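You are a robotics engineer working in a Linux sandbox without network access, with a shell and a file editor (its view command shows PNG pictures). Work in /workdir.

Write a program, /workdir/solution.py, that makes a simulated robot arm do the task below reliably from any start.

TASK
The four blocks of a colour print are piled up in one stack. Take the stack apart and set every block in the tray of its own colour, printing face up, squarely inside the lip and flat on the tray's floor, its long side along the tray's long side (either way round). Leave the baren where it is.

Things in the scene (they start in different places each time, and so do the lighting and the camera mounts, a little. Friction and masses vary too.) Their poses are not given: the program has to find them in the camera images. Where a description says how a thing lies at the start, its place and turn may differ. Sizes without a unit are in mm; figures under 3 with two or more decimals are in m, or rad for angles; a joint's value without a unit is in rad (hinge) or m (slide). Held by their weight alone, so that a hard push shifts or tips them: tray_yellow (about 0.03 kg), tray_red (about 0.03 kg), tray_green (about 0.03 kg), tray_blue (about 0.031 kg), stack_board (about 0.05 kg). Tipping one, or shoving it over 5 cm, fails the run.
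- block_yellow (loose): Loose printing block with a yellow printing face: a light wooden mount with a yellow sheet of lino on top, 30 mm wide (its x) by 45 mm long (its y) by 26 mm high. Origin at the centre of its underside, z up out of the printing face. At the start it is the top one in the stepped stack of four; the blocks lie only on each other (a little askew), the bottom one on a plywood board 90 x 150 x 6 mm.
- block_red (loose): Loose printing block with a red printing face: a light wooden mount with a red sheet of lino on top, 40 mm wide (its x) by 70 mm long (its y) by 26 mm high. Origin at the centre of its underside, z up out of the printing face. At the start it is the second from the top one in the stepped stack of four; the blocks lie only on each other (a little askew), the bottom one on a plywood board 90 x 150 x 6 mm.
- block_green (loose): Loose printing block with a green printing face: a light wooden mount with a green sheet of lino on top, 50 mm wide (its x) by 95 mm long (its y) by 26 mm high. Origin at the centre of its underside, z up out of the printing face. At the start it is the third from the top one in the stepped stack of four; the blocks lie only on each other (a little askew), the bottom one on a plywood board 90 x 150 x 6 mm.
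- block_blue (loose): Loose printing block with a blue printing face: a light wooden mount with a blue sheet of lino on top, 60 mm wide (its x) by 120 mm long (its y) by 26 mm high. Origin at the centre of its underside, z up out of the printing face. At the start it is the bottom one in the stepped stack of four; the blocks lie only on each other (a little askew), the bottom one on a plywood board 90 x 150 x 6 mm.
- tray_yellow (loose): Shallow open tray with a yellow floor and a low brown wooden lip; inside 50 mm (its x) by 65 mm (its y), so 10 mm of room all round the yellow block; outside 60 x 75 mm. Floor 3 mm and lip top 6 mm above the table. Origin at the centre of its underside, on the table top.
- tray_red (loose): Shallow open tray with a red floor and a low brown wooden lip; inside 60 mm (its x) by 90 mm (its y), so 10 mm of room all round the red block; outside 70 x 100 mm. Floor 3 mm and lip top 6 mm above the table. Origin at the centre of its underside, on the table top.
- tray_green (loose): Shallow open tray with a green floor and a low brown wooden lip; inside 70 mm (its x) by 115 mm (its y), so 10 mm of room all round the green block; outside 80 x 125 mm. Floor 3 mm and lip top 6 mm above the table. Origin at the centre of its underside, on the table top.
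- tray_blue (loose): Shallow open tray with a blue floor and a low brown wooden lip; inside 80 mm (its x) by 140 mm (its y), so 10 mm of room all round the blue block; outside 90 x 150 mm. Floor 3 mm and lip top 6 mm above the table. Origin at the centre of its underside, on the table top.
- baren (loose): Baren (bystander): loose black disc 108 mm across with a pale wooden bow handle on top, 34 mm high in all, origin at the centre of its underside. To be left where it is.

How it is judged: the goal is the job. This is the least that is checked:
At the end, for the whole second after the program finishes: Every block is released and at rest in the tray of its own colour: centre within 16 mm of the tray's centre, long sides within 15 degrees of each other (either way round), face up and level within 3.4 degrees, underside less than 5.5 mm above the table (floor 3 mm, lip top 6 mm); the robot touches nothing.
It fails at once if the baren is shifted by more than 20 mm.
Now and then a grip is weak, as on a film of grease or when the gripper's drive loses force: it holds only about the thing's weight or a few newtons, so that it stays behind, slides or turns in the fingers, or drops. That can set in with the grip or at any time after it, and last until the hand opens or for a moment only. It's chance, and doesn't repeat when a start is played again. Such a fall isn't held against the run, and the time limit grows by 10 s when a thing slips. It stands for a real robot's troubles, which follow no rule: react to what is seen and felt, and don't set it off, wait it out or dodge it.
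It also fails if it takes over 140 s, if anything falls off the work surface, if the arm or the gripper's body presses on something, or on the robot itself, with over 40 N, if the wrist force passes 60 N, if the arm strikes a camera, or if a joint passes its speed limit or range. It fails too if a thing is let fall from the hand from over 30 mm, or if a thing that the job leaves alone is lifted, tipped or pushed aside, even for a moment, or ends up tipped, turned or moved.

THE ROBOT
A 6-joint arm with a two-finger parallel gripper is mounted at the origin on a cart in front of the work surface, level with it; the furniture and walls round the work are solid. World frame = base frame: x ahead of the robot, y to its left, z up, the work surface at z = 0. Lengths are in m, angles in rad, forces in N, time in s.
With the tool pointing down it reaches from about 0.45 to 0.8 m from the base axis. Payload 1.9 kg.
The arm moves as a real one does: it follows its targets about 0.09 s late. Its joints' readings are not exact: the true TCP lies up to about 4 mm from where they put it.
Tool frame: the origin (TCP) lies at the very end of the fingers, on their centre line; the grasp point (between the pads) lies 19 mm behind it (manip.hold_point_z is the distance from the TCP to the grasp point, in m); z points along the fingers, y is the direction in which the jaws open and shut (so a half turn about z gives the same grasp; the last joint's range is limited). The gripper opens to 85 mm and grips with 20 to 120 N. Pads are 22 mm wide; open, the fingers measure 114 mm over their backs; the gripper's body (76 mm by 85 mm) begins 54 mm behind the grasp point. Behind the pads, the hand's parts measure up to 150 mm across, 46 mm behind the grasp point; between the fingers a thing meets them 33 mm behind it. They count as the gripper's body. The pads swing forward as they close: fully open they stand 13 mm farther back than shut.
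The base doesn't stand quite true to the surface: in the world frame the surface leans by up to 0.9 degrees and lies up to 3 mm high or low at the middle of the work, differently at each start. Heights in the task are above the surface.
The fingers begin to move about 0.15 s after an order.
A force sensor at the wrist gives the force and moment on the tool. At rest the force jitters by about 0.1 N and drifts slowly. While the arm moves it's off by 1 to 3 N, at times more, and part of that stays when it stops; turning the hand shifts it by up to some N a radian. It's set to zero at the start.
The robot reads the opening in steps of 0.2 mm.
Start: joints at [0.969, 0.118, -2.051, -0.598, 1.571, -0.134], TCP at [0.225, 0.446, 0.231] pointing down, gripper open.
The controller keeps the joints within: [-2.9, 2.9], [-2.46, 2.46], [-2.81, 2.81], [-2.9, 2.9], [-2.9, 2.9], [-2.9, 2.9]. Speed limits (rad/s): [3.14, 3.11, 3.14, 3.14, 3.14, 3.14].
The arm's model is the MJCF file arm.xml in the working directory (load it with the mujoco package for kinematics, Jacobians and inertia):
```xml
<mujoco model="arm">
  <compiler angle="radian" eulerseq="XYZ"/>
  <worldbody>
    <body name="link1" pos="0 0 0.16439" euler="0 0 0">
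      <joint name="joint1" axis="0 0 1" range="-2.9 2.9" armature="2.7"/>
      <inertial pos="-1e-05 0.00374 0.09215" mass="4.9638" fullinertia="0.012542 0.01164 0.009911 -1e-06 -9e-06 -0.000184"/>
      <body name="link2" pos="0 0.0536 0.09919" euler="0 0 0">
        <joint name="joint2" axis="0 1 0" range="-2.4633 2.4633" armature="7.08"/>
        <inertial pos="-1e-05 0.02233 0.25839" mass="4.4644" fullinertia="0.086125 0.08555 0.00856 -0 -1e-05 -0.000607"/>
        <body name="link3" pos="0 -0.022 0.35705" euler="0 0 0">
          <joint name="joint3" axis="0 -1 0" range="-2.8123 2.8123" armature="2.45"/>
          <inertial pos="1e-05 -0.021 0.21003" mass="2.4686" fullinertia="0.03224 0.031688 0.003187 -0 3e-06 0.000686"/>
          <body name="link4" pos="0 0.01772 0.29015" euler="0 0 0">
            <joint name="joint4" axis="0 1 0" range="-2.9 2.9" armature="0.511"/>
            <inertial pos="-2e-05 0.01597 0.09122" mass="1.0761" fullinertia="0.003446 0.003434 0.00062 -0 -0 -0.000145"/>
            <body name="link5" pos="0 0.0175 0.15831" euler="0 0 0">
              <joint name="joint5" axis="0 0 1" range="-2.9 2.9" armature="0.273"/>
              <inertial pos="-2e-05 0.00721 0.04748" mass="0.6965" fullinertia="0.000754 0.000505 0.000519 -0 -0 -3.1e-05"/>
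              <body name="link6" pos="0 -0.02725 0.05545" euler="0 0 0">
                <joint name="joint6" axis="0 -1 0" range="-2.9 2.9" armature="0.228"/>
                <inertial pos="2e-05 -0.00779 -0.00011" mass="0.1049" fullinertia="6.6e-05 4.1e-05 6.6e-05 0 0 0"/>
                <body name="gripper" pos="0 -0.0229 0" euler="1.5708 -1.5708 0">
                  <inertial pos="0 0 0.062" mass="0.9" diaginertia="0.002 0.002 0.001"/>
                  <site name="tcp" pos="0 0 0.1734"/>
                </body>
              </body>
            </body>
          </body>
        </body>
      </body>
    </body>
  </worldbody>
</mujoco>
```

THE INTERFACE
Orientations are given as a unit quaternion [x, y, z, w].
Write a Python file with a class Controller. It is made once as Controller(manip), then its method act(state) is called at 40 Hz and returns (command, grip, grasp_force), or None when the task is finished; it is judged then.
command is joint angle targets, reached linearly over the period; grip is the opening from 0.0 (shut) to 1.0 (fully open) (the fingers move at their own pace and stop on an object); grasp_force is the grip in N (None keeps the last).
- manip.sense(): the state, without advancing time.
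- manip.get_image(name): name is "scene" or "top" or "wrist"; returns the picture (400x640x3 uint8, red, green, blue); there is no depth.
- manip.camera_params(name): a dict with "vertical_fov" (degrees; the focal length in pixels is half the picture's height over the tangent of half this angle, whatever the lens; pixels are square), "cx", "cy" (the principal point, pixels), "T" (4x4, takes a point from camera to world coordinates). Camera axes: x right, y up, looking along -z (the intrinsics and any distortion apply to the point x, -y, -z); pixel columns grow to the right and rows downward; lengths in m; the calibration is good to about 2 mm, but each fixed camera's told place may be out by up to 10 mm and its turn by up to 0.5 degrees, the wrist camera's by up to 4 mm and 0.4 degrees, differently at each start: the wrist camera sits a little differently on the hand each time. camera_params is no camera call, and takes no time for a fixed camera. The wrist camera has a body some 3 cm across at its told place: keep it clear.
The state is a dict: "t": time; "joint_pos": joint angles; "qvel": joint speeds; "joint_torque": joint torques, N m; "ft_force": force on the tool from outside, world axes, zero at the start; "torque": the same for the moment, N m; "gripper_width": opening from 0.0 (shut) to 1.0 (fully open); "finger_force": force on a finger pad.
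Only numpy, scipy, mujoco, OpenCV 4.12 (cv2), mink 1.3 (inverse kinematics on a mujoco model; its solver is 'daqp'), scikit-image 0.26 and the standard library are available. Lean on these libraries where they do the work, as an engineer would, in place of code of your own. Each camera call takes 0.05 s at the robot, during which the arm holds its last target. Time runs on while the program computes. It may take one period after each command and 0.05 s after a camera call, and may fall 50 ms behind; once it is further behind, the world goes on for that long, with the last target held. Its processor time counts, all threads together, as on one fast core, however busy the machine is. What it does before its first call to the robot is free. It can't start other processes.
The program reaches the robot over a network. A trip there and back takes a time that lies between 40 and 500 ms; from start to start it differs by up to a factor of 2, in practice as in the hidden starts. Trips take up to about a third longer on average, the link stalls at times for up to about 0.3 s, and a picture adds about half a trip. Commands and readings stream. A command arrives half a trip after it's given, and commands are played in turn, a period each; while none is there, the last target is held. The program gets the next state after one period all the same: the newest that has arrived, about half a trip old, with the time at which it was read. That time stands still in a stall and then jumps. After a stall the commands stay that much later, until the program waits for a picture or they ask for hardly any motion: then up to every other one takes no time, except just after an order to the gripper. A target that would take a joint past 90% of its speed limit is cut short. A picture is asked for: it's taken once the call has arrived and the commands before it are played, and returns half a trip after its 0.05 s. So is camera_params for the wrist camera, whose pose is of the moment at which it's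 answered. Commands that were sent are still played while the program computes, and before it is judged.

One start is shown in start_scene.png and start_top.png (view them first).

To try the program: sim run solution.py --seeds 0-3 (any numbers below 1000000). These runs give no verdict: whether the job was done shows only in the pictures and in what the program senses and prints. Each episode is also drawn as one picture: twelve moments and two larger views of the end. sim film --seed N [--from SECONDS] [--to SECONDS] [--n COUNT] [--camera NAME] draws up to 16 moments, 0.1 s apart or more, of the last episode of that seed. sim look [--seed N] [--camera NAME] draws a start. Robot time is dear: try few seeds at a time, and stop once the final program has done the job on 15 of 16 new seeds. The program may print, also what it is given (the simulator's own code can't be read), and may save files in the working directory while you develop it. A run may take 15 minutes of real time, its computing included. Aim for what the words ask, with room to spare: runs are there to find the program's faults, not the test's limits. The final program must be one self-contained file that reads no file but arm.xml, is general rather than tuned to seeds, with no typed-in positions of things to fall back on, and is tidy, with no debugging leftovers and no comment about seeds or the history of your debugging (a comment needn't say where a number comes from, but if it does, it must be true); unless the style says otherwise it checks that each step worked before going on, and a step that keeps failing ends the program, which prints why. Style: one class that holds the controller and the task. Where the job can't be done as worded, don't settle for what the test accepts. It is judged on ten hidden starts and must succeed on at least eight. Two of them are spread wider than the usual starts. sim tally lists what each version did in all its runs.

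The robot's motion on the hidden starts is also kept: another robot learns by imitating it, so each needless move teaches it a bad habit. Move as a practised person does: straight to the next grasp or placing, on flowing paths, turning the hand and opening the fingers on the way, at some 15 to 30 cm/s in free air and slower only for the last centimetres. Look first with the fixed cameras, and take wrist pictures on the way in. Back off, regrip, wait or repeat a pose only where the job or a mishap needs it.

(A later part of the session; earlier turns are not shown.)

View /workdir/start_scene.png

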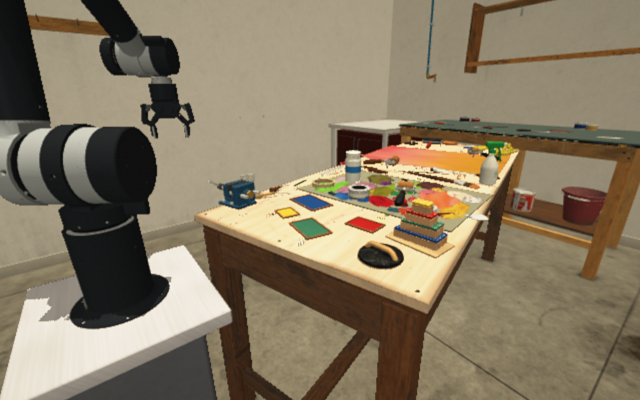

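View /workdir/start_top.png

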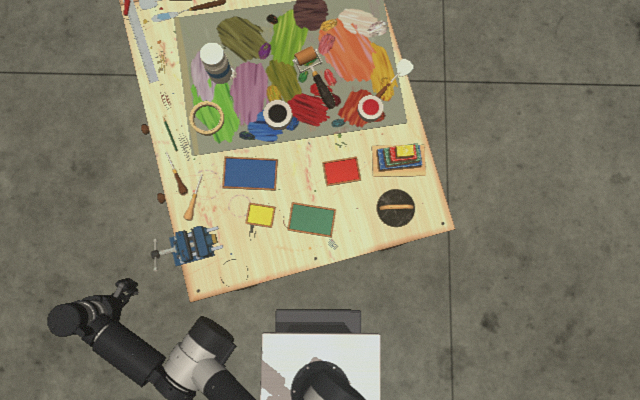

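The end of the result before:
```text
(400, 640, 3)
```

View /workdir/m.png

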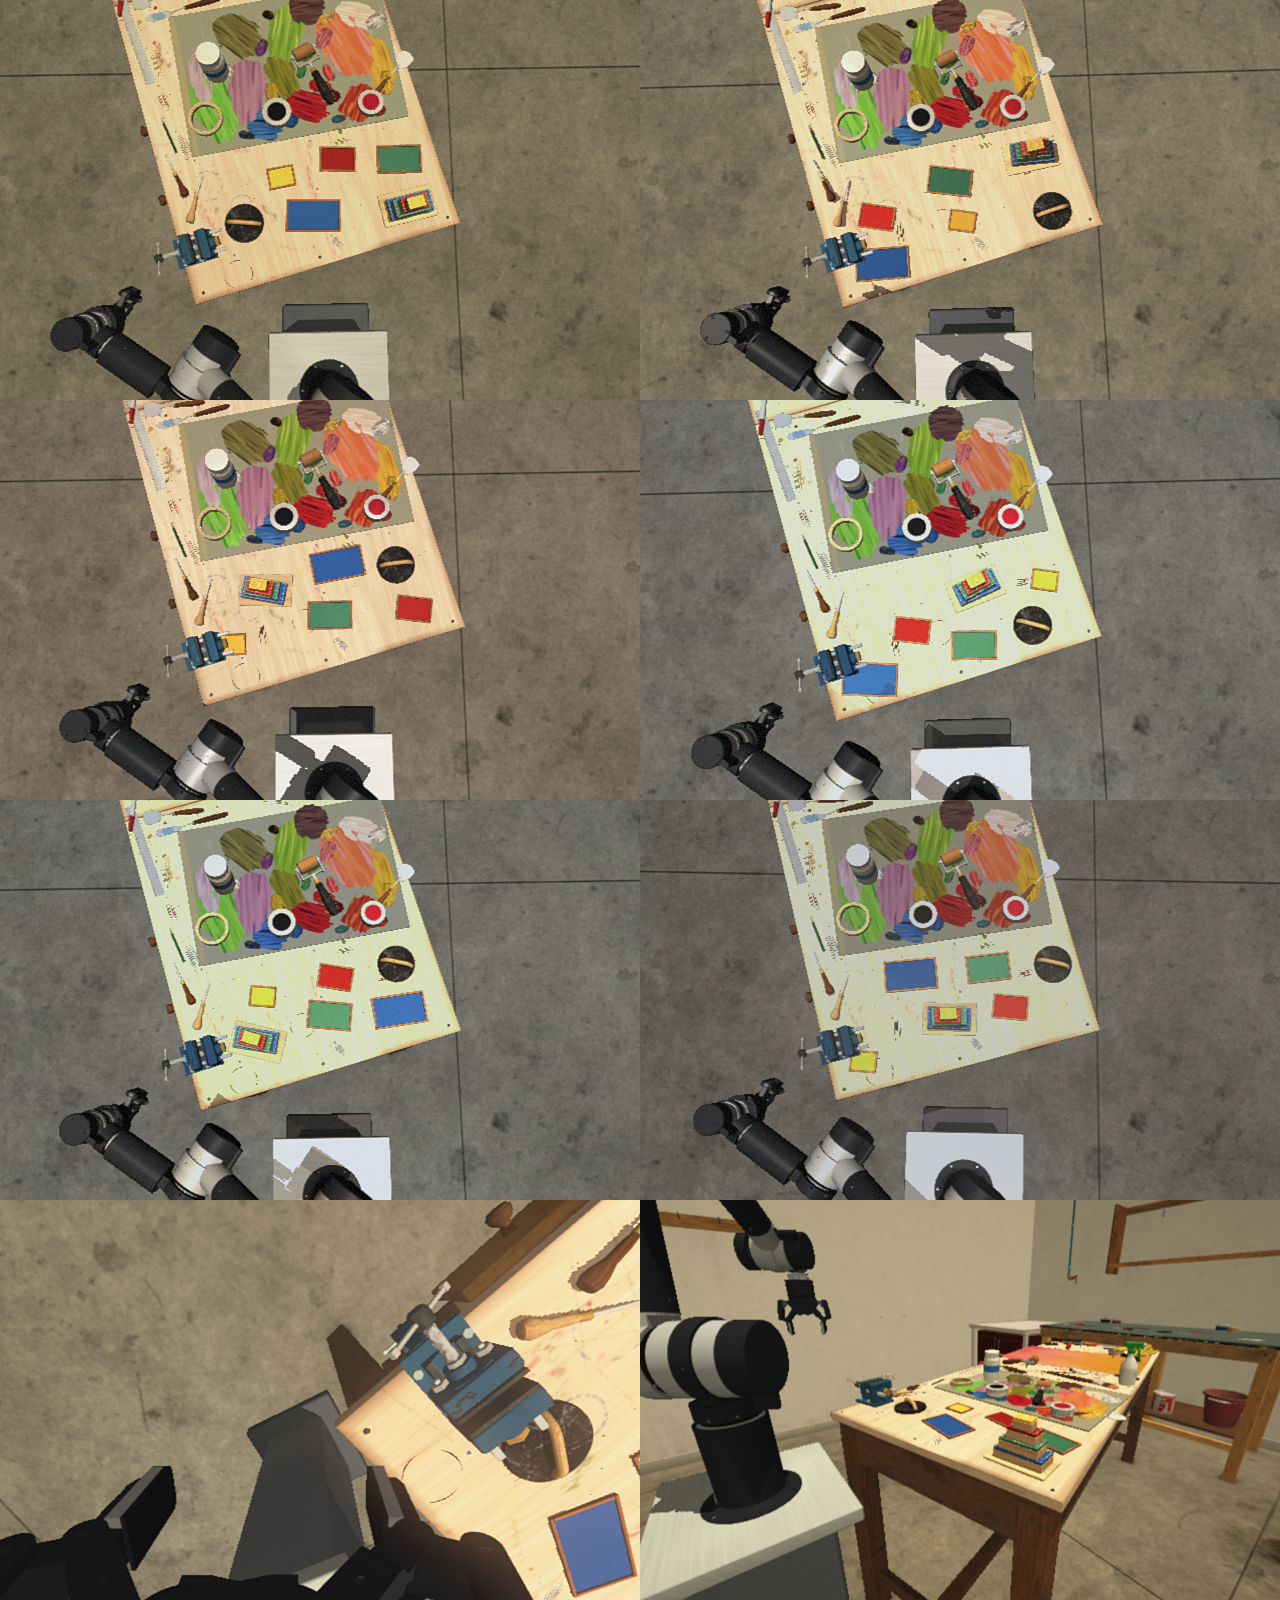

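```bash
cd /workdir; mkdir -p d; cat > probe.py <<'E'
import numpy as np, pickle, time, mujoco, os
class Controller:
    def __init__(s, manip):
        s.m=manip; s.n=0
        print([a for a in dir(manip) if not a.startswith('_')], manip.hold_point_z)
    def act(s, st):
        D={'st':st}
        for c in ['top','scene','wrist']:
            D[c]=s.m.get_image(c); D[c+'_p']=s.m.camera_params(c); print(c, s.m.sense()['t'], D[c+'_p'])
        print(st)
        k=len(os.listdir('/workdir/d'))
        pickle.dump(D,open(f'/workdir/d/p{k}.pkl','wb'))
        return None
E
sim run probe.py --seeds 2; ls d
```

```text
seed 2: ran (1.67 s)
  peaks (forces smoothed over 0.04 s; joint_speed as a share of its limit): {'wrist_N': 0.02, 'joint_speed': 0.0}
  printed:
    ['IKError', 'camera_params', 'get_image', 'hold_point_z', 'sense'] 0.0187
    top 0.0917 {'vertical_fov': 43.5078520797623, 'cx': 324.7680209060988, 'cy': 206.41431409739477, 'T': array([[-0.02979043,  0.98947095, -0.14163251,  0.3063742 ],
           [-0.9993869 , -0.03209243, -0.01399657, -0.00466882],
           [-0.01839453,  0.14112872,  0.98982035,  1.40588178],
           [ 0.        ,  0.        ,  0.        ,  1.        ]])}
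    scene 0.2083 {'vertical_fov': 67.63682279538845, 'cx': 323.74925275013675, 'cy': 199.07194931418545, 'T': array([[ 0.79540633,  0.19708127, -0.57313851,  0.00271723],
           [-0.60607283,  0.25533581, -0.75331225, -0.64165223],
           [-0.00212095,  0.94655301,  0.32254132,  0.34571931],
           [ 0.        ,  0.        ,  0.        ,  1.        ]])}
    wrist 0.3583 {'vertical_fov': 62.25998967541392, 'cx': 315.05991892698785, 'cy': 198.29142596213984, 'T': array([[ 8.91952010e-01,  4.28839560e-01,  1.43241904e-01,
             2.76732324e-01],
           [-4.52130073e-01,  8.46072504e-01,  2.82382216e-01,
             5.09945159e-01],
           [-9.63713653e-05, -3.16635357e-01,  9.48547332e-01,
             3.72835145e-01],
           [ 0.00000000e+00,  0.00000000e+00,  0.00000000e+00,
             1.00000000e+00]])}
    {'t': 0.0, 'joint_pos': array([ 0.96902228,  0.1182165 , -2.05137566, -0.59755823,  1.57078884,
           -0.13398156]), 'qvel': array([-1.73707359e-04, -3.33228551e-04,  5.60184672e-04,  7.12578885e-05,
            1.18816979e-04, -5.47164526e-04]), 'joint_torque': array([-6.52117103e-03, -2.55207316e+01,  1.50188881e+01, -4.39500039e+00,
           -3.46674792e-03, -1.29659440e-02]), 'ft_force': array([0., 0., 0.]), 'torque': array([-0.00013459,  0.00127368,  0.00096048]), 'finger_force': 0.0, 'gripper_width': 1.0006908665105385}
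1 run
p0.pkl
```

```bash
cd /workdir; cat > kin.py <<'E'
import numpy as np, mujoco
M=mujoco.MjModel.from_xml_path('/workdir/arm.xml'); Dd=mujoco.MjData(M)
def fk(q):
    Dd.qpos[:]=q; mujoco.mj_kinematics(M,Dd); T=np.eye(4); T[:3,:3]=Dd.site_xmat[0].reshape(3,3); T[:3,3]=Dd.site_xpos[0]; return T
E
python -c "
from kin import *
import pickle,cv2
np.set_printoptions(precision=4,suppress=True)
D=pickle.load(open('d/p0.pkl','rb'))
T=fk(D['st']['joint_pos']);print(T);print(np.linalg.inv(T)@D['wrist_p']['T'])
a=cv2.resize(D['top'][110:320,140:480,::-1],None,fx=4,fy=4,interpolation=cv2.INTER_CUBIC)
b=cv2.resize(D['scene'][140:320,160:500,::-1],None,fx=4,fy=4,interpolation=cv2.INTER_CUBIC)
cv2.imwrite('m.png',np.vstack([a,b]))
"
```

View /workdir/m.png

```text
[[ 0.4509  0.8926 -0.0007  0.2253]
 [ 0.8926 -0.4509 -0.001   0.4461]
 [-0.0012 -0.0002 -1.      0.2308]
 [ 0.      0.      0.      1.    ]]
[[-0.0014  0.9489  0.3155  0.08  ]
 [ 1.      0.0013  0.0004  0.0171]
 [-0.0001  0.3155 -0.9489 -0.1422]
 [ 0.      0.      0.      1.    ]]
```

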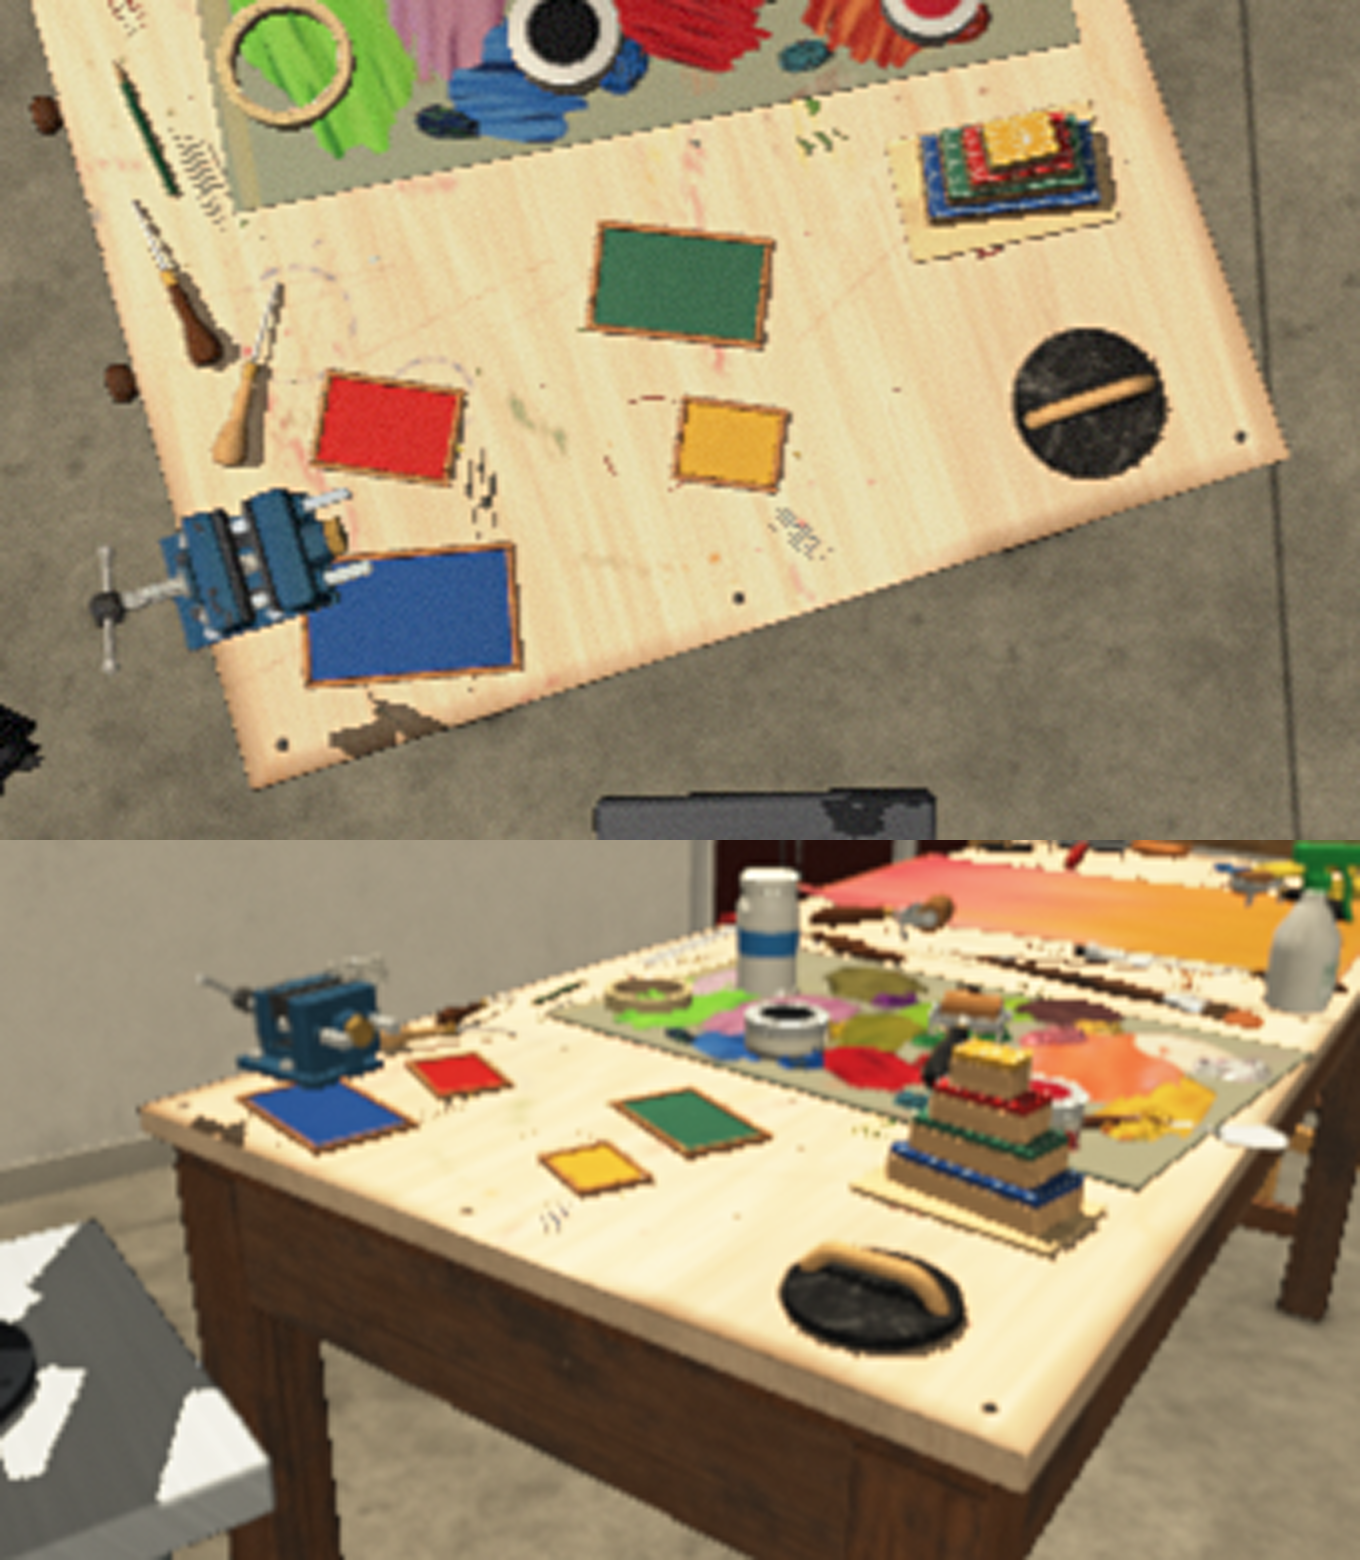

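```bash
cd /workdir; mkdir -p tops; for s in $(seq 10 49); do f=$(sim look --seed $s --camera top | awk '{print $2}'); mv $f tops/$s.png; done; python -c "
import cv2,numpy as np
I=[cv2.imread(f'tops/{i}.png')[110:320,140:480] for i in range(10,50)]
cv2.imwrite('m.png',np.vstack([np.hstack(I[i:i+5]) for i in range(0,40,5)]))"
```

View /workdir/m.png

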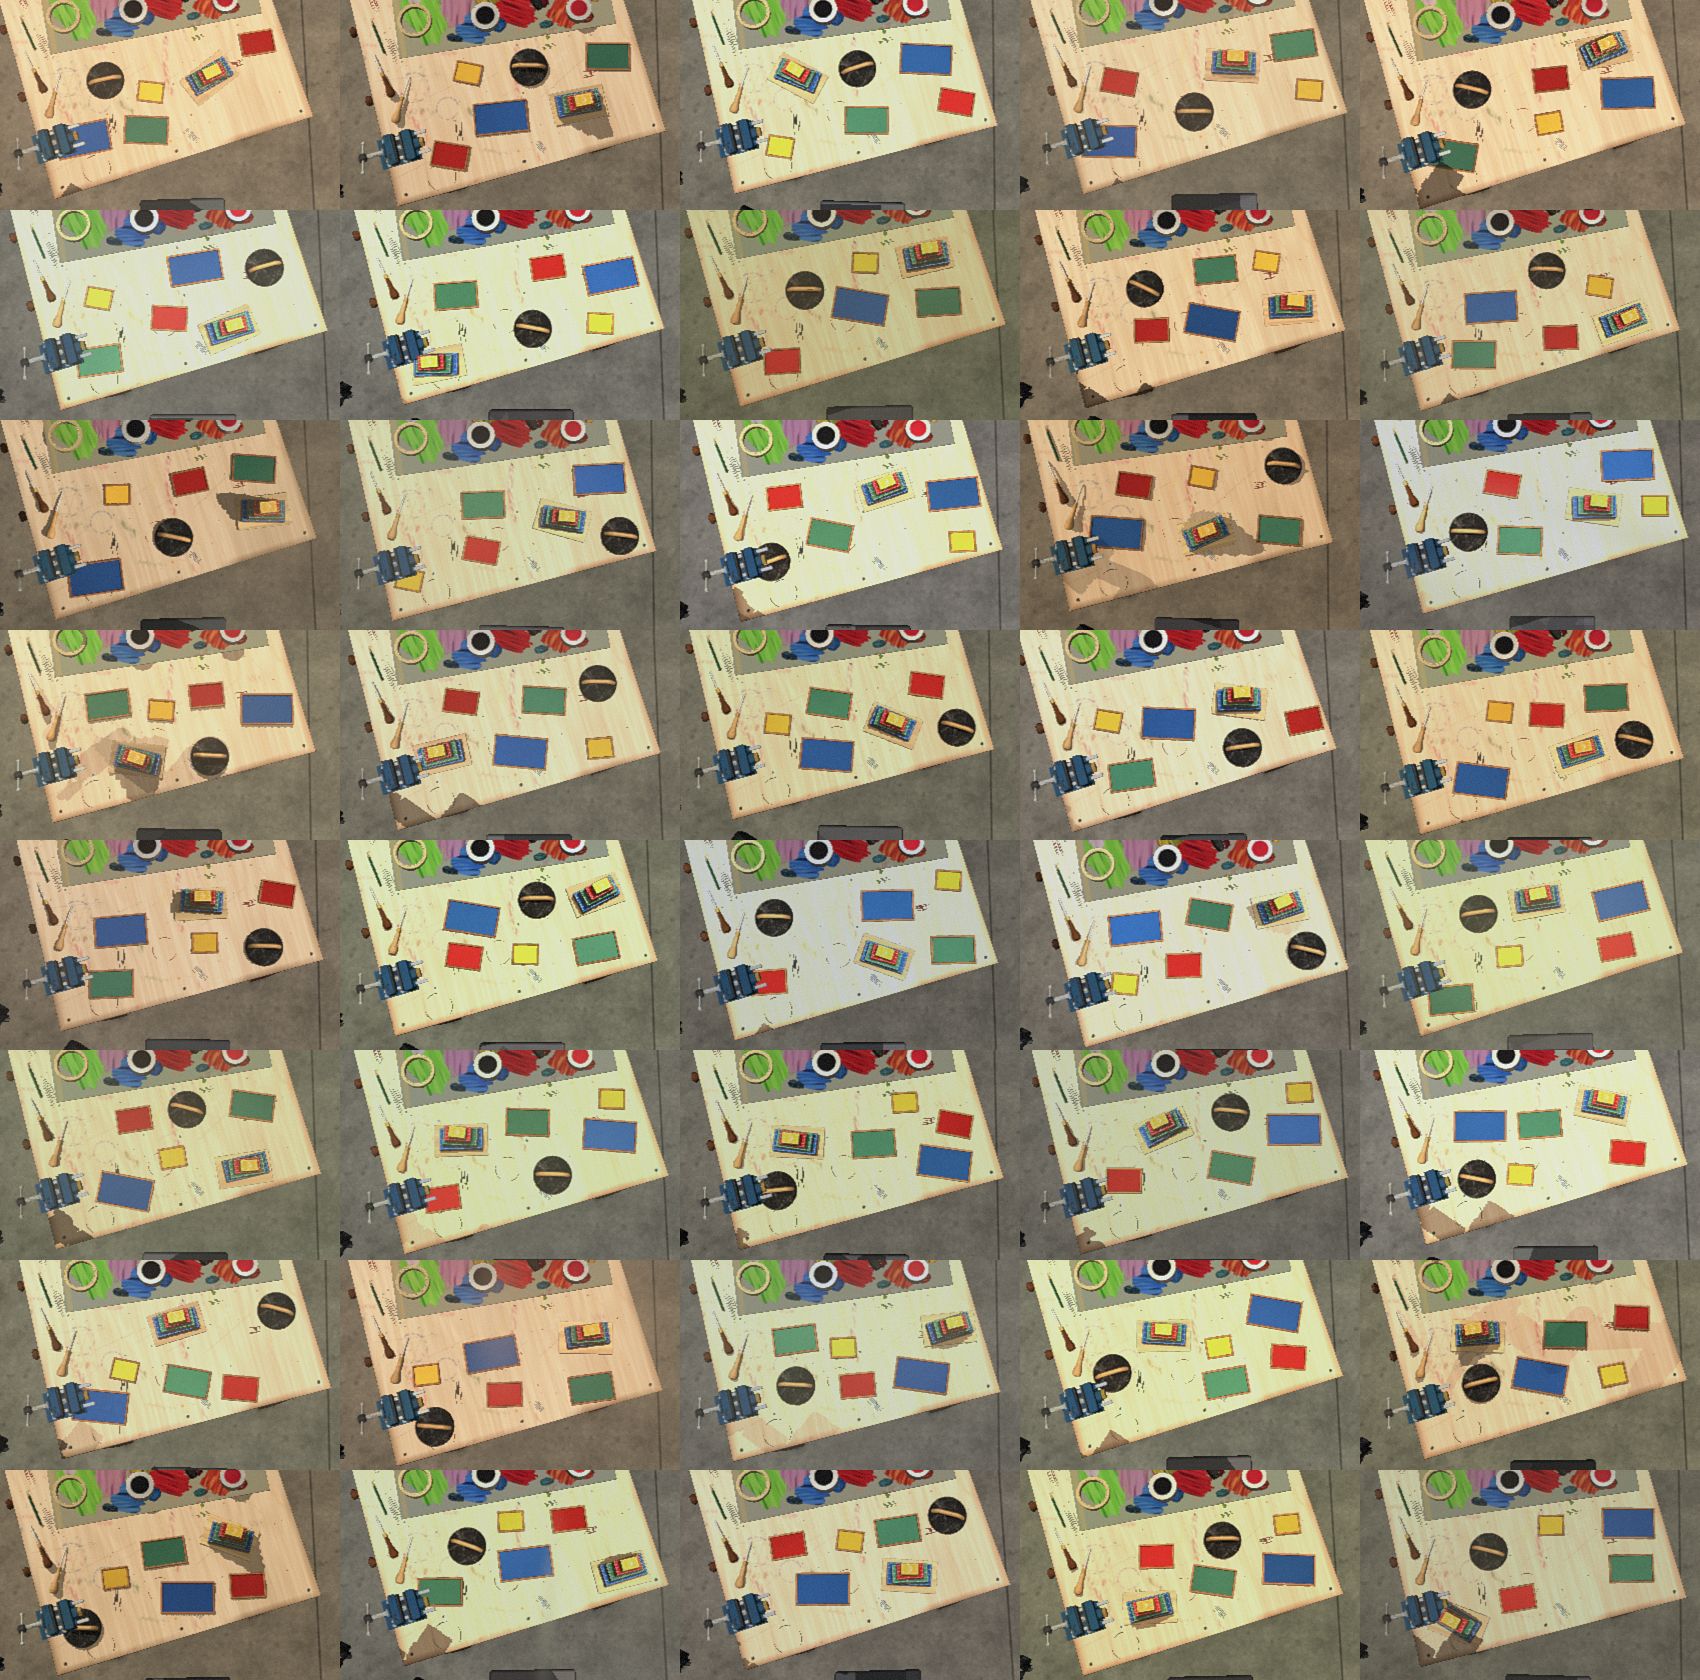

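```bash
cd /workdir; cat > probe2.py <<'E'
import numpy as np, pickle, time, mujoco, os, cv2
from scipy.spatial.transform import Rotation as Ro
class Controller:
    def __init__(s, manip):
        s.m=manip; s.M=mujoco.MjModel.from_xml_path('arm.xml'); s.d=mujoco.MjData(s.M); s.g=s.run(); s.grip=1.0; s.log=[]; s.pics=[]
    def fk(s,q):
        s.d.qpos[:]=q; mujoco.mj_kinematics(s.M,s.d); T=np.eye(4); T[:3,:3]=s.d.site_xmat[0].reshape(3,3); T[:3,3]=s.d.site_xpos[0]; return T
    def ik(s,p,yaw,q):
        R=Ro.from_euler('z',yaw).as_matrix()@np.diag([1,-1,-1.]); q=q.copy(); J=np.zeros((6,6))
        for i in range(6):
            T=s.fk(q); mujoco.mj_comPos(s.M,s.d); mujoco.mj_jacSite(s.M,s.d,J[:3],J[3:],0)
            q+=np.linalg.solve(J,np.r_[p-T[:3,3],Ro.from_matrix(R@T[:3,:3].T).as_rotvec()])
        return q
    def go(s,p,T):
        a=s.p.copy(); p=np.array(p); n=int(T*40)
        for i in range(1,n+1):
            u=i/n; u=u**3*(10-15*u+6*u*u); s.p=a+(p-a)*u; s.q=s.ik(s.p[:3],s.p[3],s.q); yield
    def pic(s,c='wrist'):
        t0=s.st['t']; im=s.m.get_image(c); st=s.m.sense(); P=s.m.camera_params(c); s.pics.append((c,im,P,st))
        if c=='wrist': print(t0,st['t'],(np.linalg.inv(s.fk(st['joint_pos']))@P['T'])[:3,3], s.fk(st['joint_pos'])[:3,3]-s.p[:3])
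    def wait(s,n):
        for i in range(n): yield
    def run(s):
        s.q=s.st['joint_pos'].copy(); T=s.fk(s.q); s.p=np.r_[T[:3,3],np.arctan2(T[1,0],T[0,0])]
        s.pic('top'); s.pic('scene'); s.pic()
        P=s.pics[0][2]; f=200/np.tan(np.radians(P['vertical_fov']/2))
        def back(u,v,z):
            d=P['T'][:3,:3]@np.array([(u-P['cx'])/f,-(v-P['cy'])/f,-1]); o=P['T'][:3,3]; return o+d*(z-o[2])/d[2]
        a=back(140+567-340,110+516-420,.11); b=back(140+410-340,110+583-420,0); print(a,b)
        y=-np.pi/2
        yield from s.go([b[0],b[1],.18,y],2.5); yield from s.wait(6); s.pic()
        yield from s.go([b[0],b[1],.12,y],.7); yield from s.wait(6); s.pic()
        yield from s.go([a[0],a[1],.24,y],2); yield from s.wait(6); s.pic()
        yield from s.go([a[0],a[1],.17,y],.7); s.pic()
        s.grip=0.5; yield from s.wait(25); s.pic()
        s.grip=0.; yield from s.wait(25); s.pic()
        pickle.dump((s.pics,s.log),open('/workdir/d/probe2.pkl','wb'))
    def act(s, st):
        s.st=st
        try: next(s.g)
        except StopIteration: return None
        s.log.append((st,s.q,s.grip))
        return s.q,s.grip,40
E
sim run probe2.py --seeds 21; python -c "
import pickle,cv2,numpy as np
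P,L=pickle.load(open('d/probe2.pkl','rb'))
I=[p[1][...,::-1] for p in P]; I=I[:2]+I[3:]
cv2.imwrite('m.png',np.vstack([np.hstack(I[i:i+2]) for i in range(0,8,2)]))"
```

View /workdir/m.png

```text
seed 21: ran (10.35 s)
  peaks (forces smoothed over 0.04 s; joint_speed as a share of its limit): {'wrist_N': 1.11, 'joint_speed': 0.55}
  printed:
    0.0 0.3417 [ 0.08002526  0.01710066 -0.14214854] [-9.58574971e-06  2.12880875e-06  7.54696878e-07]
    [ 0.52452987 -0.10239986  0.11      ] [0.34079847 0.32506531 0.        ]
    3.0417 3.1667 [ 0.08005319  0.01704787 -0.14208918] [-8.68053722e-05  1.89359177e-04  3.48216518e-04]
    4.0667 4.1833 [ 0.08002615  0.01708352 -0.14215859] [-0.00048144 -0.0002884  -0.001114  ]
    6.3833 6.5083 [ 0.08006063  0.01699526 -0.14215935] [-4.13869199e-04  2.84029106e-06  4.70539703e-05]
    7.2583 7.3833 [ 0.08005099  0.01699772 -0.14244424] [ 0.00012884 -0.00018219 -0.00050939]
    8.0583 8.1833 [ 0.08002886  0.017095   -0.1421874 ] [-5.93255764e-05 -1.14261953e-04 -1.36940545e-04]
    8.8583 8.9833 [ 0.08002754  0.01708954 -0.14215591] [ 5.31418332e-05 -1.54147046e-04  5.68629496e-05]
seed 21 drawn, picture: /workdir/pics/film_2_21.png
1 run
```

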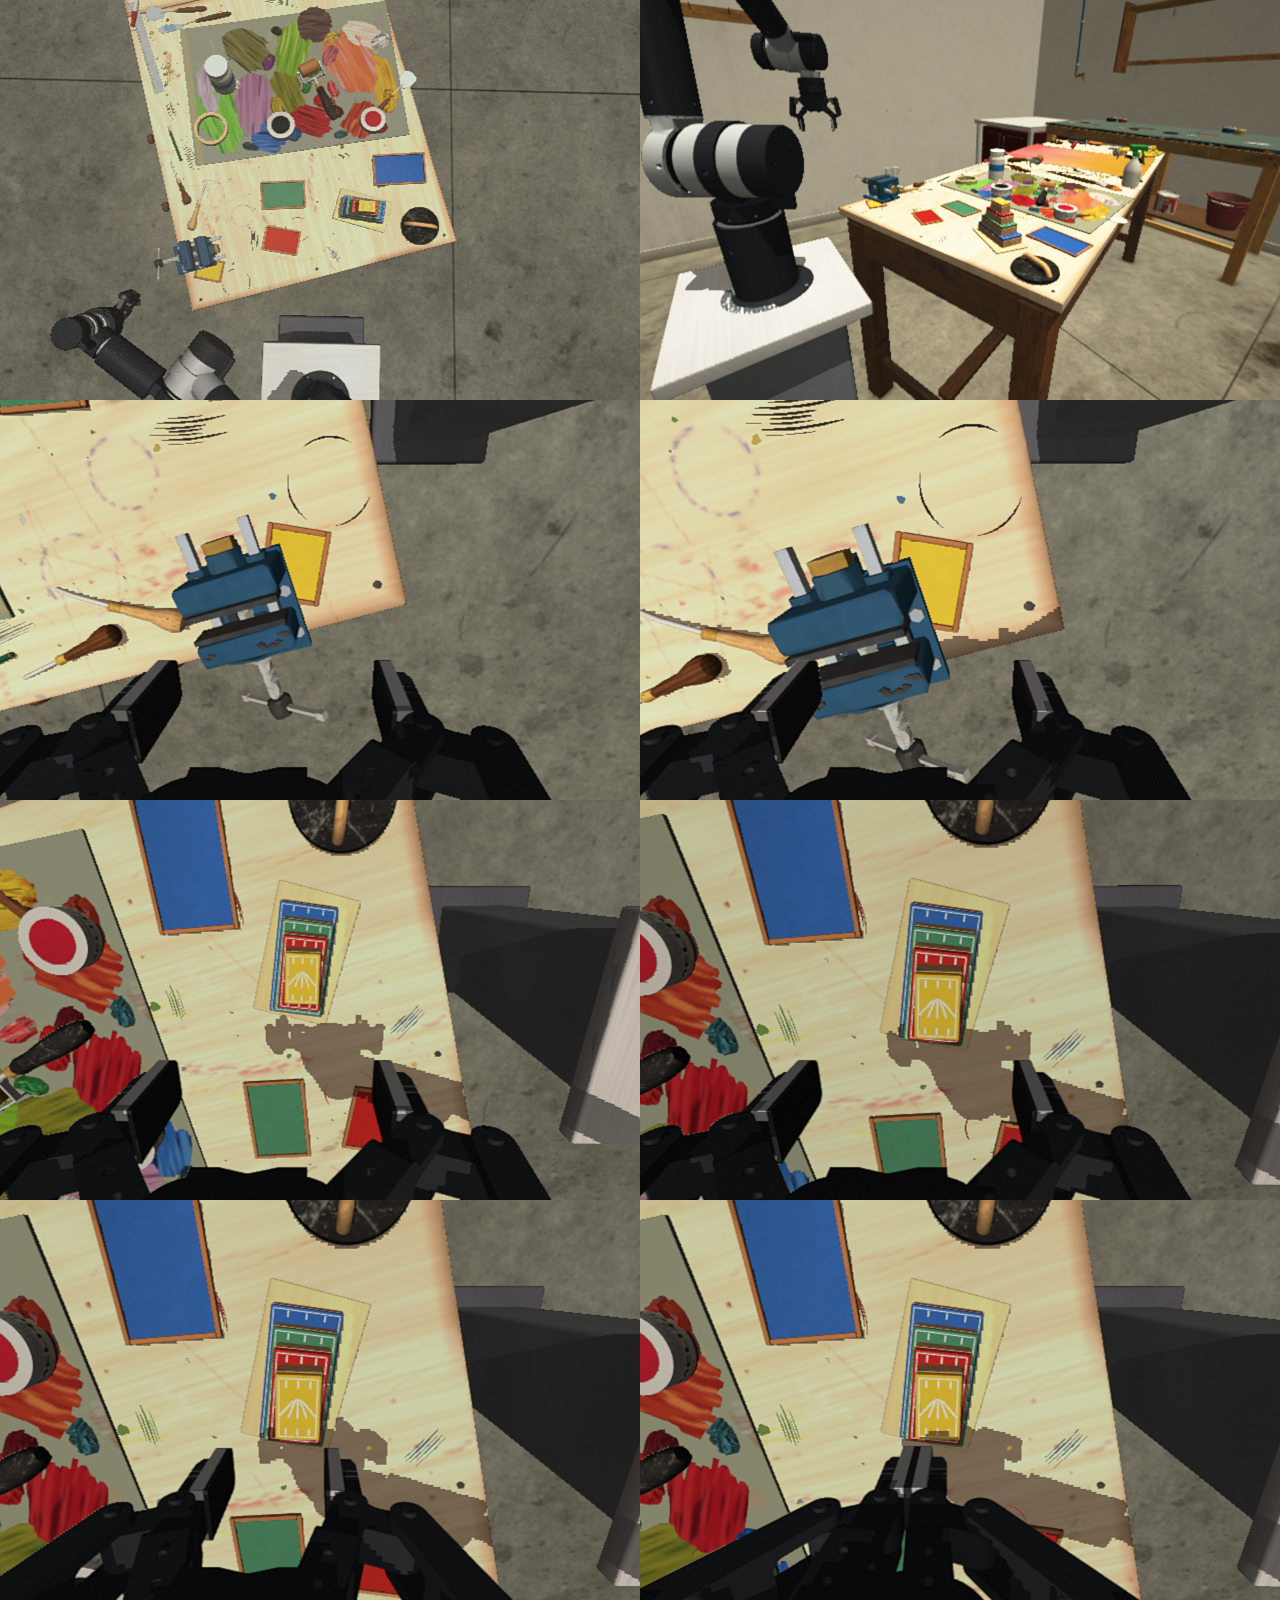

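```bash
cd /workdir; python -c "
import pickle,cv2,numpy as np
from kin import *
np.set_printoptions(precision=4,suppress=True,linewidth=160)
P,L=pickle.load(open('d/probe2.pkl','rb'))
z=lambda a,k:cv2.resize(a[...,::-1],None,fx=k,fy=k,interpolation=cv2.INTER_NEAREST)
a=z(P[6][1][70:270,230:380],5); b=z(P[0][1][170:245,325:400],10)
b=np.vstack([b,z(P[0][1][260:285,170:245],10)])
cv2.imwrite('m.png',np.hstack([a,b]))
for p in P[:3]: print(p[2])
for st,q,g in L[-56::2]: print(round(st['t'],3),g,round(st['gripper_width']*85,1),round(st['finger_force'],1),st['ft_force'])
for st,q,g in L[100:170:3]: print(round(st['t'],3),fk(q)[:3,3],fk(st['joint_pos'])[:3,3]-fk(q)[:3,3],st['ft_force'])
"
```

View /workdir/m.png

```text
{'vertical_fov': 43.5078520797623, 'cx': 324.7680209060988, 'cy': 206.41431409739477, 'T': array([[ 0.0217,  0.9904, -0.1369,  0.3404],
       [-0.9997,  0.0226,  0.0052,  0.0157],
       [ 0.0083,  0.1367,  0.9906,  1.4168],
       [ 0.    ,  0.    ,  0.    ,  1.    ]])}
{'vertical_fov': 67.63682279538845, 'cx': 323.74925275013675, 'cy': 199.07194931418545, 'T': array([[ 0.8027,  0.2009, -0.5615,  0.0102],
       [-0.5962,  0.2927, -0.7476, -0.627 ],
       [ 0.0142,  0.9349,  0.3547,  0.3984],
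       [ 0.    ,  0.    ,  0.    ,  1.    ]])}
{'vertical_fov': 62.25998967541392, 'cx': 315.05991892698785, 'cy': 198.29142596213984, 'T': array([[ 0.892 ,  0.4288,  0.1432,  0.2767],
       [-0.4521,  0.8461,  0.2824,  0.5099],
       [-0.0001, -0.3166,  0.9485,  0.3728],
       [ 0.    ,  0.    ,  0.    ,  1.    ]])}
7.108 1.0 85.1 0.0 [ 0.0041  0.2869 -1.0655]
7.158 1.0 85.1 0.0 [ 0.7056  0.5655 -0.5683]
7.208 1.0 85.1 0.0 [-0.2659  0.8147 -1.1574]
7.258 0.5 85.1 0.0 [ 0.3741 -0.4928 -1.5864]
7.483 0.5 85.1 0.0 [ 0.3516 -0.475   0.1533]
7.533 0.5 85.1 0.0 [ 0.3019 -0.6808  0.3508]
7.583 0.5 85.1 0.0 [ 0.3604 -0.3752  0.263 ]
7.633 0.5 85.1 0.0 [ 0.0692 -0.3139  0.286 ]
7.683 0.5 79.5 0.0 [ 0.2222 -0.2551  0.2394]
7.733 0.5 72.8 0.0 [ 0.138  -0.231   0.2891]
7.783 0.5 65.9 0.0 [ 0.2339 -0.1581  0.4871]
7.833 0.5 58.8 0.0 [ 0.3038 -0.1159  0.4027]
7.883 0.5 51.4 0.0 [ 0.2911 -0.1046  0.2573]
7.933 0.5 43.9 0.0 [ 0.2759 -0.1243  0.0271]
7.983 0.5 42.6 0.0 [0.1092 0.0071 0.077 ]
8.033 0.5 42.4 0.0 [ 0.0744 -0.3503  0.2066]
8.258 0.0 42.4 0.0 [-0.0532 -0.1826  0.1231]
8.308 0.0 42.4 0.0 [-0.1595 -0.234   0.0781]
8.358 0.0 42.4 0.0 [-0.0637 -0.2986  0.0659]
8.408 0.0 42.4 0.0 [-0.1199 -0.2021  0.0974]
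8.458 0.0 40.0 0.0 [-0.1914 -0.338   0.0091]
8.508 0.0 32.9 0.0 [ 0.0387 -0.3101  0.2617]
8.558 0.0 25.5 0.0 [ 0.039  -0.2213  0.1109]
8.608 0.0 18.1 0.0 [-0.0262 -0.2726  0.1139]
8.658 0.0 10.6 0.0 [ 0.0274 -0.2042  0.1125]
8.708 0.0 3.2 0.0 [-0.014  -0.2792  0.0998]
8.758 0.0 0.2 0.0 [ 0.0379 -0.311   0.2029]
8.808 0.0 0.0 0.0 [-0.1066 -0.2042  0.2255]
2.892 [0.3408 0.3251 0.18  ] [-0.0003  0.0009  0.0019] [ 0.3754 -0.3746 -0.5227]
2.967 [0.3408 0.3251 0.18  ] [-0.0002  0.0005  0.0012] [-0.0142 -0.5211 -0.0536]
3.042 [0.3408 0.3251 0.18  ] [-0.0001  0.0003  0.0008] [-0.0879 -0.0543  0.1882]
3.292 [0.3408 0.3251 0.1786] [-0.      0.0001  0.0016] [ 0.1302 -0.2853  0.4598]
3.367 [0.3408 0.3251 0.1738] [0.     0.0001 0.0063] [ 0.158  -0.4359  0.4038]
3.442 [0.3408 0.3251 0.1652] [0.0003 0.0003 0.014 ] [-0.0664  0.2606  0.2414]
3.517 [0.3408 0.3251 0.154 ] [0.0007 0.0005 0.0214] [-0.2813 -0.1486  0.7142]
3.592 [0.3408 0.3251 0.1421] [0.0007 0.0006 0.0254] [-0.1127 -0.4037  0.3083]
3.667 [0.3408 0.3251 0.1316] [0.0006 0.0004 0.0248] [-0.5544 -0.3599  0.1393]
3.742 [0.3408 0.3251 0.1242] [0.0001 0.0002 0.0196] [-0.1295  0.094   0.3068]
3.817 [0.3408 0.3251 0.1206] [-0.0004 -0.0002  0.0115] [-0.4552 -0.2296 -0.3647]
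3.892 [0.3408 0.3251 0.12  ] [-0.0008 -0.0005  0.0035] [-0.188  -0.3567 -0.6758]
3.967 [0.3408 0.3251 0.12  ] [-0.001  -0.0007 -0.001 ] [-0.1492  0.1204 -0.0467]
4.042 [0.3408 0.3251 0.12  ] [-0.0007 -0.0004 -0.0013] [-0.2632 -0.0025  0.7488]
4.283 [0.3409 0.3249 0.1201] [-0.0006 -0.0001 -0.0012] [-0.0413  0.2457  0.4416]
4.358 [0.3415 0.3235 0.1205] [-0.0012  0.0013 -0.0016] [-0.0052  0.0834  0.4002]
4.433 [0.343  0.32   0.1214] [-0.0024  0.0046 -0.0022] [-0.0405 -0.0694  0.1889]
4.508 [0.3457 0.3137 0.1232] [-0.0039  0.01   -0.0029] [0.3812 0.1612 0.2983]
4.583 [0.3498 0.3042 0.1259] [-0.0059  0.0166 -0.0039] [-0.6322  0.5851  0.0205]
4.658 [0.3553 0.2913 0.1295] [-0.0087  0.0236 -0.0054] [-1.0005  1.6605 -0.2498]
4.733 [0.3623 0.275  0.1341] [-0.0122  0.0303 -0.0078] [ 0.0065  0.8274 -0.7776]
4.808 [0.3708 0.2554 0.1396] [-0.0154  0.0373 -0.0099] [ 0.3195 -0.3079  0.693 ]
4.883 [0.3805 0.2327 0.1459] [-0.0182  0.044  -0.0118] [-0.3503  1.8342  0.2245]
4.958 [0.3914 0.2074 0.153 ] [-0.0208  0.05   -0.0134] [-0.4928  1.1087 -0.2978]
```

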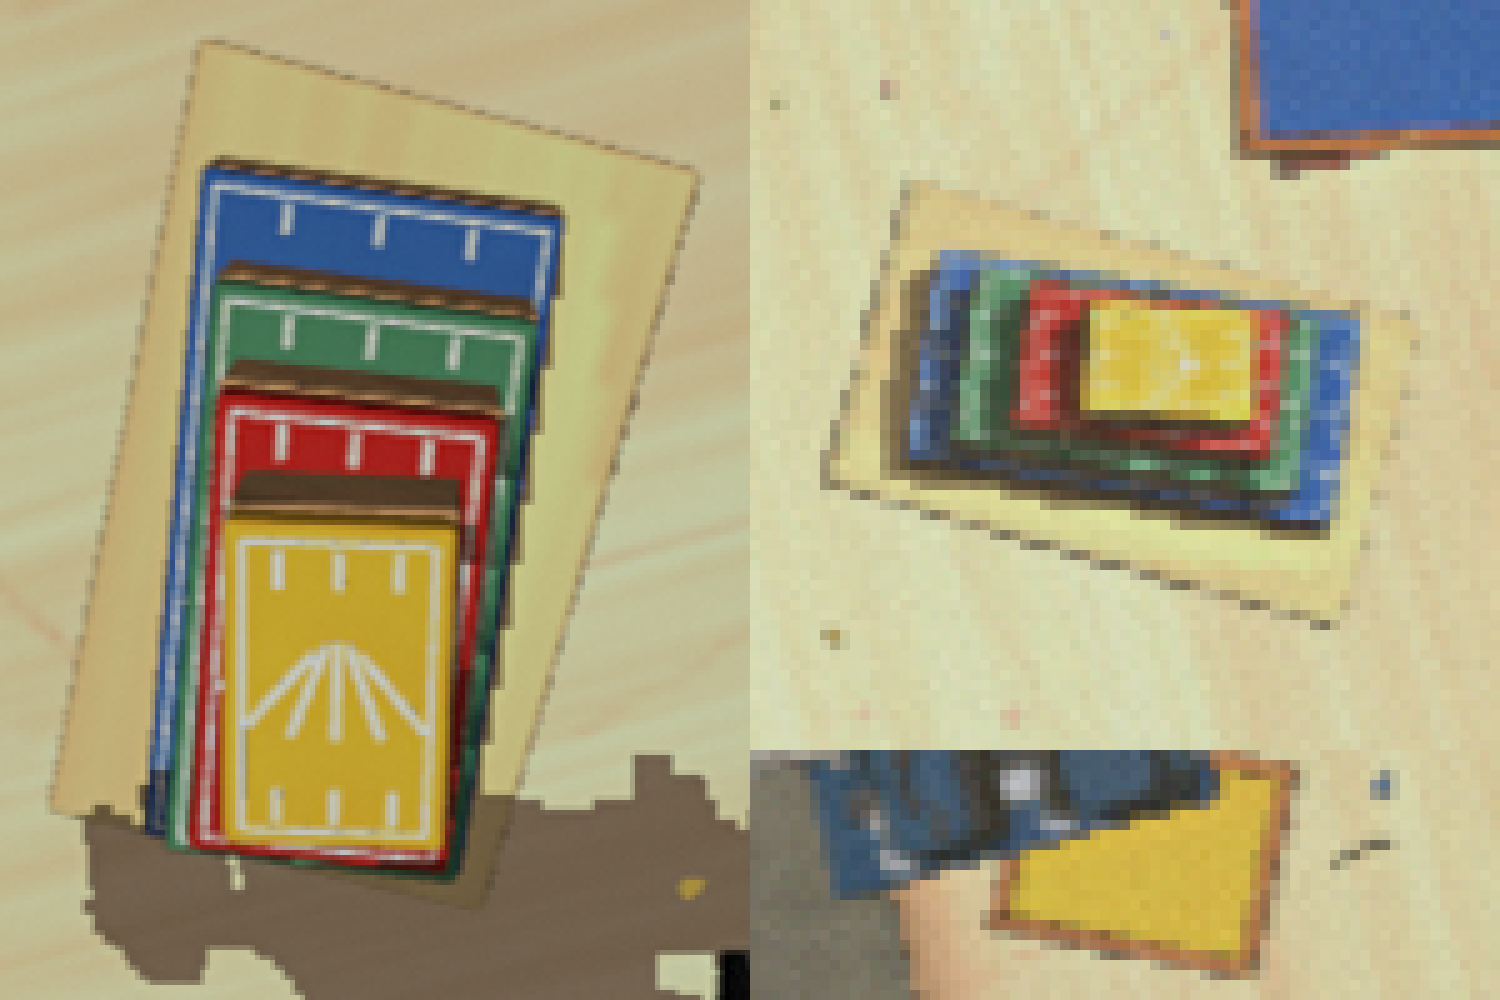

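```bash
cd /workdir; cat > hs.py <<'E'
import cv2,numpy as np
H=np.zeros((256,180))
for i in range(10,50):
    im=cv2.imread(f'tops/{i}.png')[150:290,225:440]
    h=cv2.cvtColor(cv2.GaussianBlur(im,(3,3),0),cv2.COLOR_BGR2HSV)
    H+=np.histogram2d(h[...,1].ravel(),h[...,0].ravel(),[256,180],[[0,256],[0,180]])[0]
a=cv2.applyColorMap((np.log1p(H)/np.log1p(2000)*255).clip(0,255).astype(np.uint8),cv2.COLORMAP_TURBO)
a=cv2.resize(a,None,fx=8,fy=3,interpolation=0)
for x in range(0,360,10): cv2.putText(a,str(x),(x*4,760),0,.4,(255,255,255)); a[:745:6,x*4]=255
for y in range(1,10): cv2.putText(a,str(y/10),(1200,int(y*76.5)),0,.4,(255,255,255)); a[int(y*76.5),::6]=255
cv2.imwrite('m.png',a)
E
python hs.py; python -c "
import pickle,cv2,numpy as np
P,L=pickle.load(open('d/probe2.pkl','rb'))
np.set_printoptions(linewidth=200)
im=P[6][1]
print(im[192,255:330].T); print(im[165:245,284].T)
print(im[100,120:145].T); print(im[130:150,180].T)
"
```

View /workdir/m.png

```text
[[194 194 193 193 193 196 194 146  53 120 142  66  49  79 125 147 151 166 179 183 186 193 194 194 194 193 192 193 192 192 193 193 192 193 192 193 193 193 193 194 193 193 193 193 193 192 193 193 193
  193 193 194 192 193 193 193 192 193 192 193 193 193 194 195 189 147 101 141 167 152 116  74  54  50  29]
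 [178 178 177 176 176 177 173 135  83 137 156  97  97 126 147 119  34  60 126 151 150 160 180 192 173 160 161 162 162 162 162 163 162 163 162 163 161 161 161 161 161 161 161 161 163 162 162 162 162
  162 162 163 161 162 162 162 162 163 162 162 167 185 186 166 155 112  84  94  53  27  57  77  94  97  50]
 [122 121 120 120 120 119 116 124 140 165 176 127  79  94 130 116  32  57 126 125  43  46 140 168  95  42  41  44  44  44  45  44  43  45  44  45  45  44  44  45  44  45  44  44  45  43  45  44  44
   44  44  45  44  44  45  44  43  44  43  39  67 148 158  58  34  37  73  86  48  23  51  64  67  71  58]]
[[ 73  79  80  80  71  96 162  91  99 152 196 191 183 194 190 185 194 193 193 193 193 193 193 194 192 193 193 192 192 192 192 194 193 194 193 193 193 193 192 193 193 192 195 193 195 195 193 192 193
  193 193 193 192 193 192 193 193 192 193 194 193 192 194 194 194 194 194 194 194 189 183 194 195 190 178 149  65  69 115 116]
 [ 58  60  60  59  53  71 121  67  71 113 156 165 168 194 171 170 182 181 181 181 181 182 177 163 161 162 162 162 162 162 162 165 163 164 164 165 165 165 163 163 162 163 173 189 199 190 171 161 161
  161 161 161 162 162 162 163 163 163 163 162 162 162 171 185 185 185 185 185 184 174 168 185 160 148 125  39  39  74  99  99]
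 [ 39  40  39  38  35  47  81  24  14  30  38  45 110 181  92 121 143 142 141 141 142 142 127  53  39  44  44  44  43  44  44  46  44  45  45  44  44  44  43  42  39  48  95 159 191 157  90  44  38
   42  43  43  43  44  43  45  44  43  44  44  43  48  93 150 149 147 147 147 140 107 104 142  52  71 121  39  27  55  79  79]]
[[ 43  44  44  42  44  43  43  44  45  45  43  44  43  41  43  43  44  43  43  43  43  44  43  44  43]
 [ 84  84  82  83  82  83  82  84  85  84  83  83  82  82  83  81  81  81  82  82  81  81  81  82  81]
 [140 139 136 137 137 138 137 138 139 139 137 138 137 137 137 136 137 135 137 135 136 135 135 136 136]]
[[ 43  43  42  42  79 145 173 172 170 155 127 194 196 193 194 193 193 193 193 194]
 [ 84  83  84  83  79  89 108 109 106  97 106 177 176 176 179 180 180 180 178 179]
 [141 141 142 143 121  52  58  63  61  56  78 137 134 134 137 138 137 135 134 137]]
```

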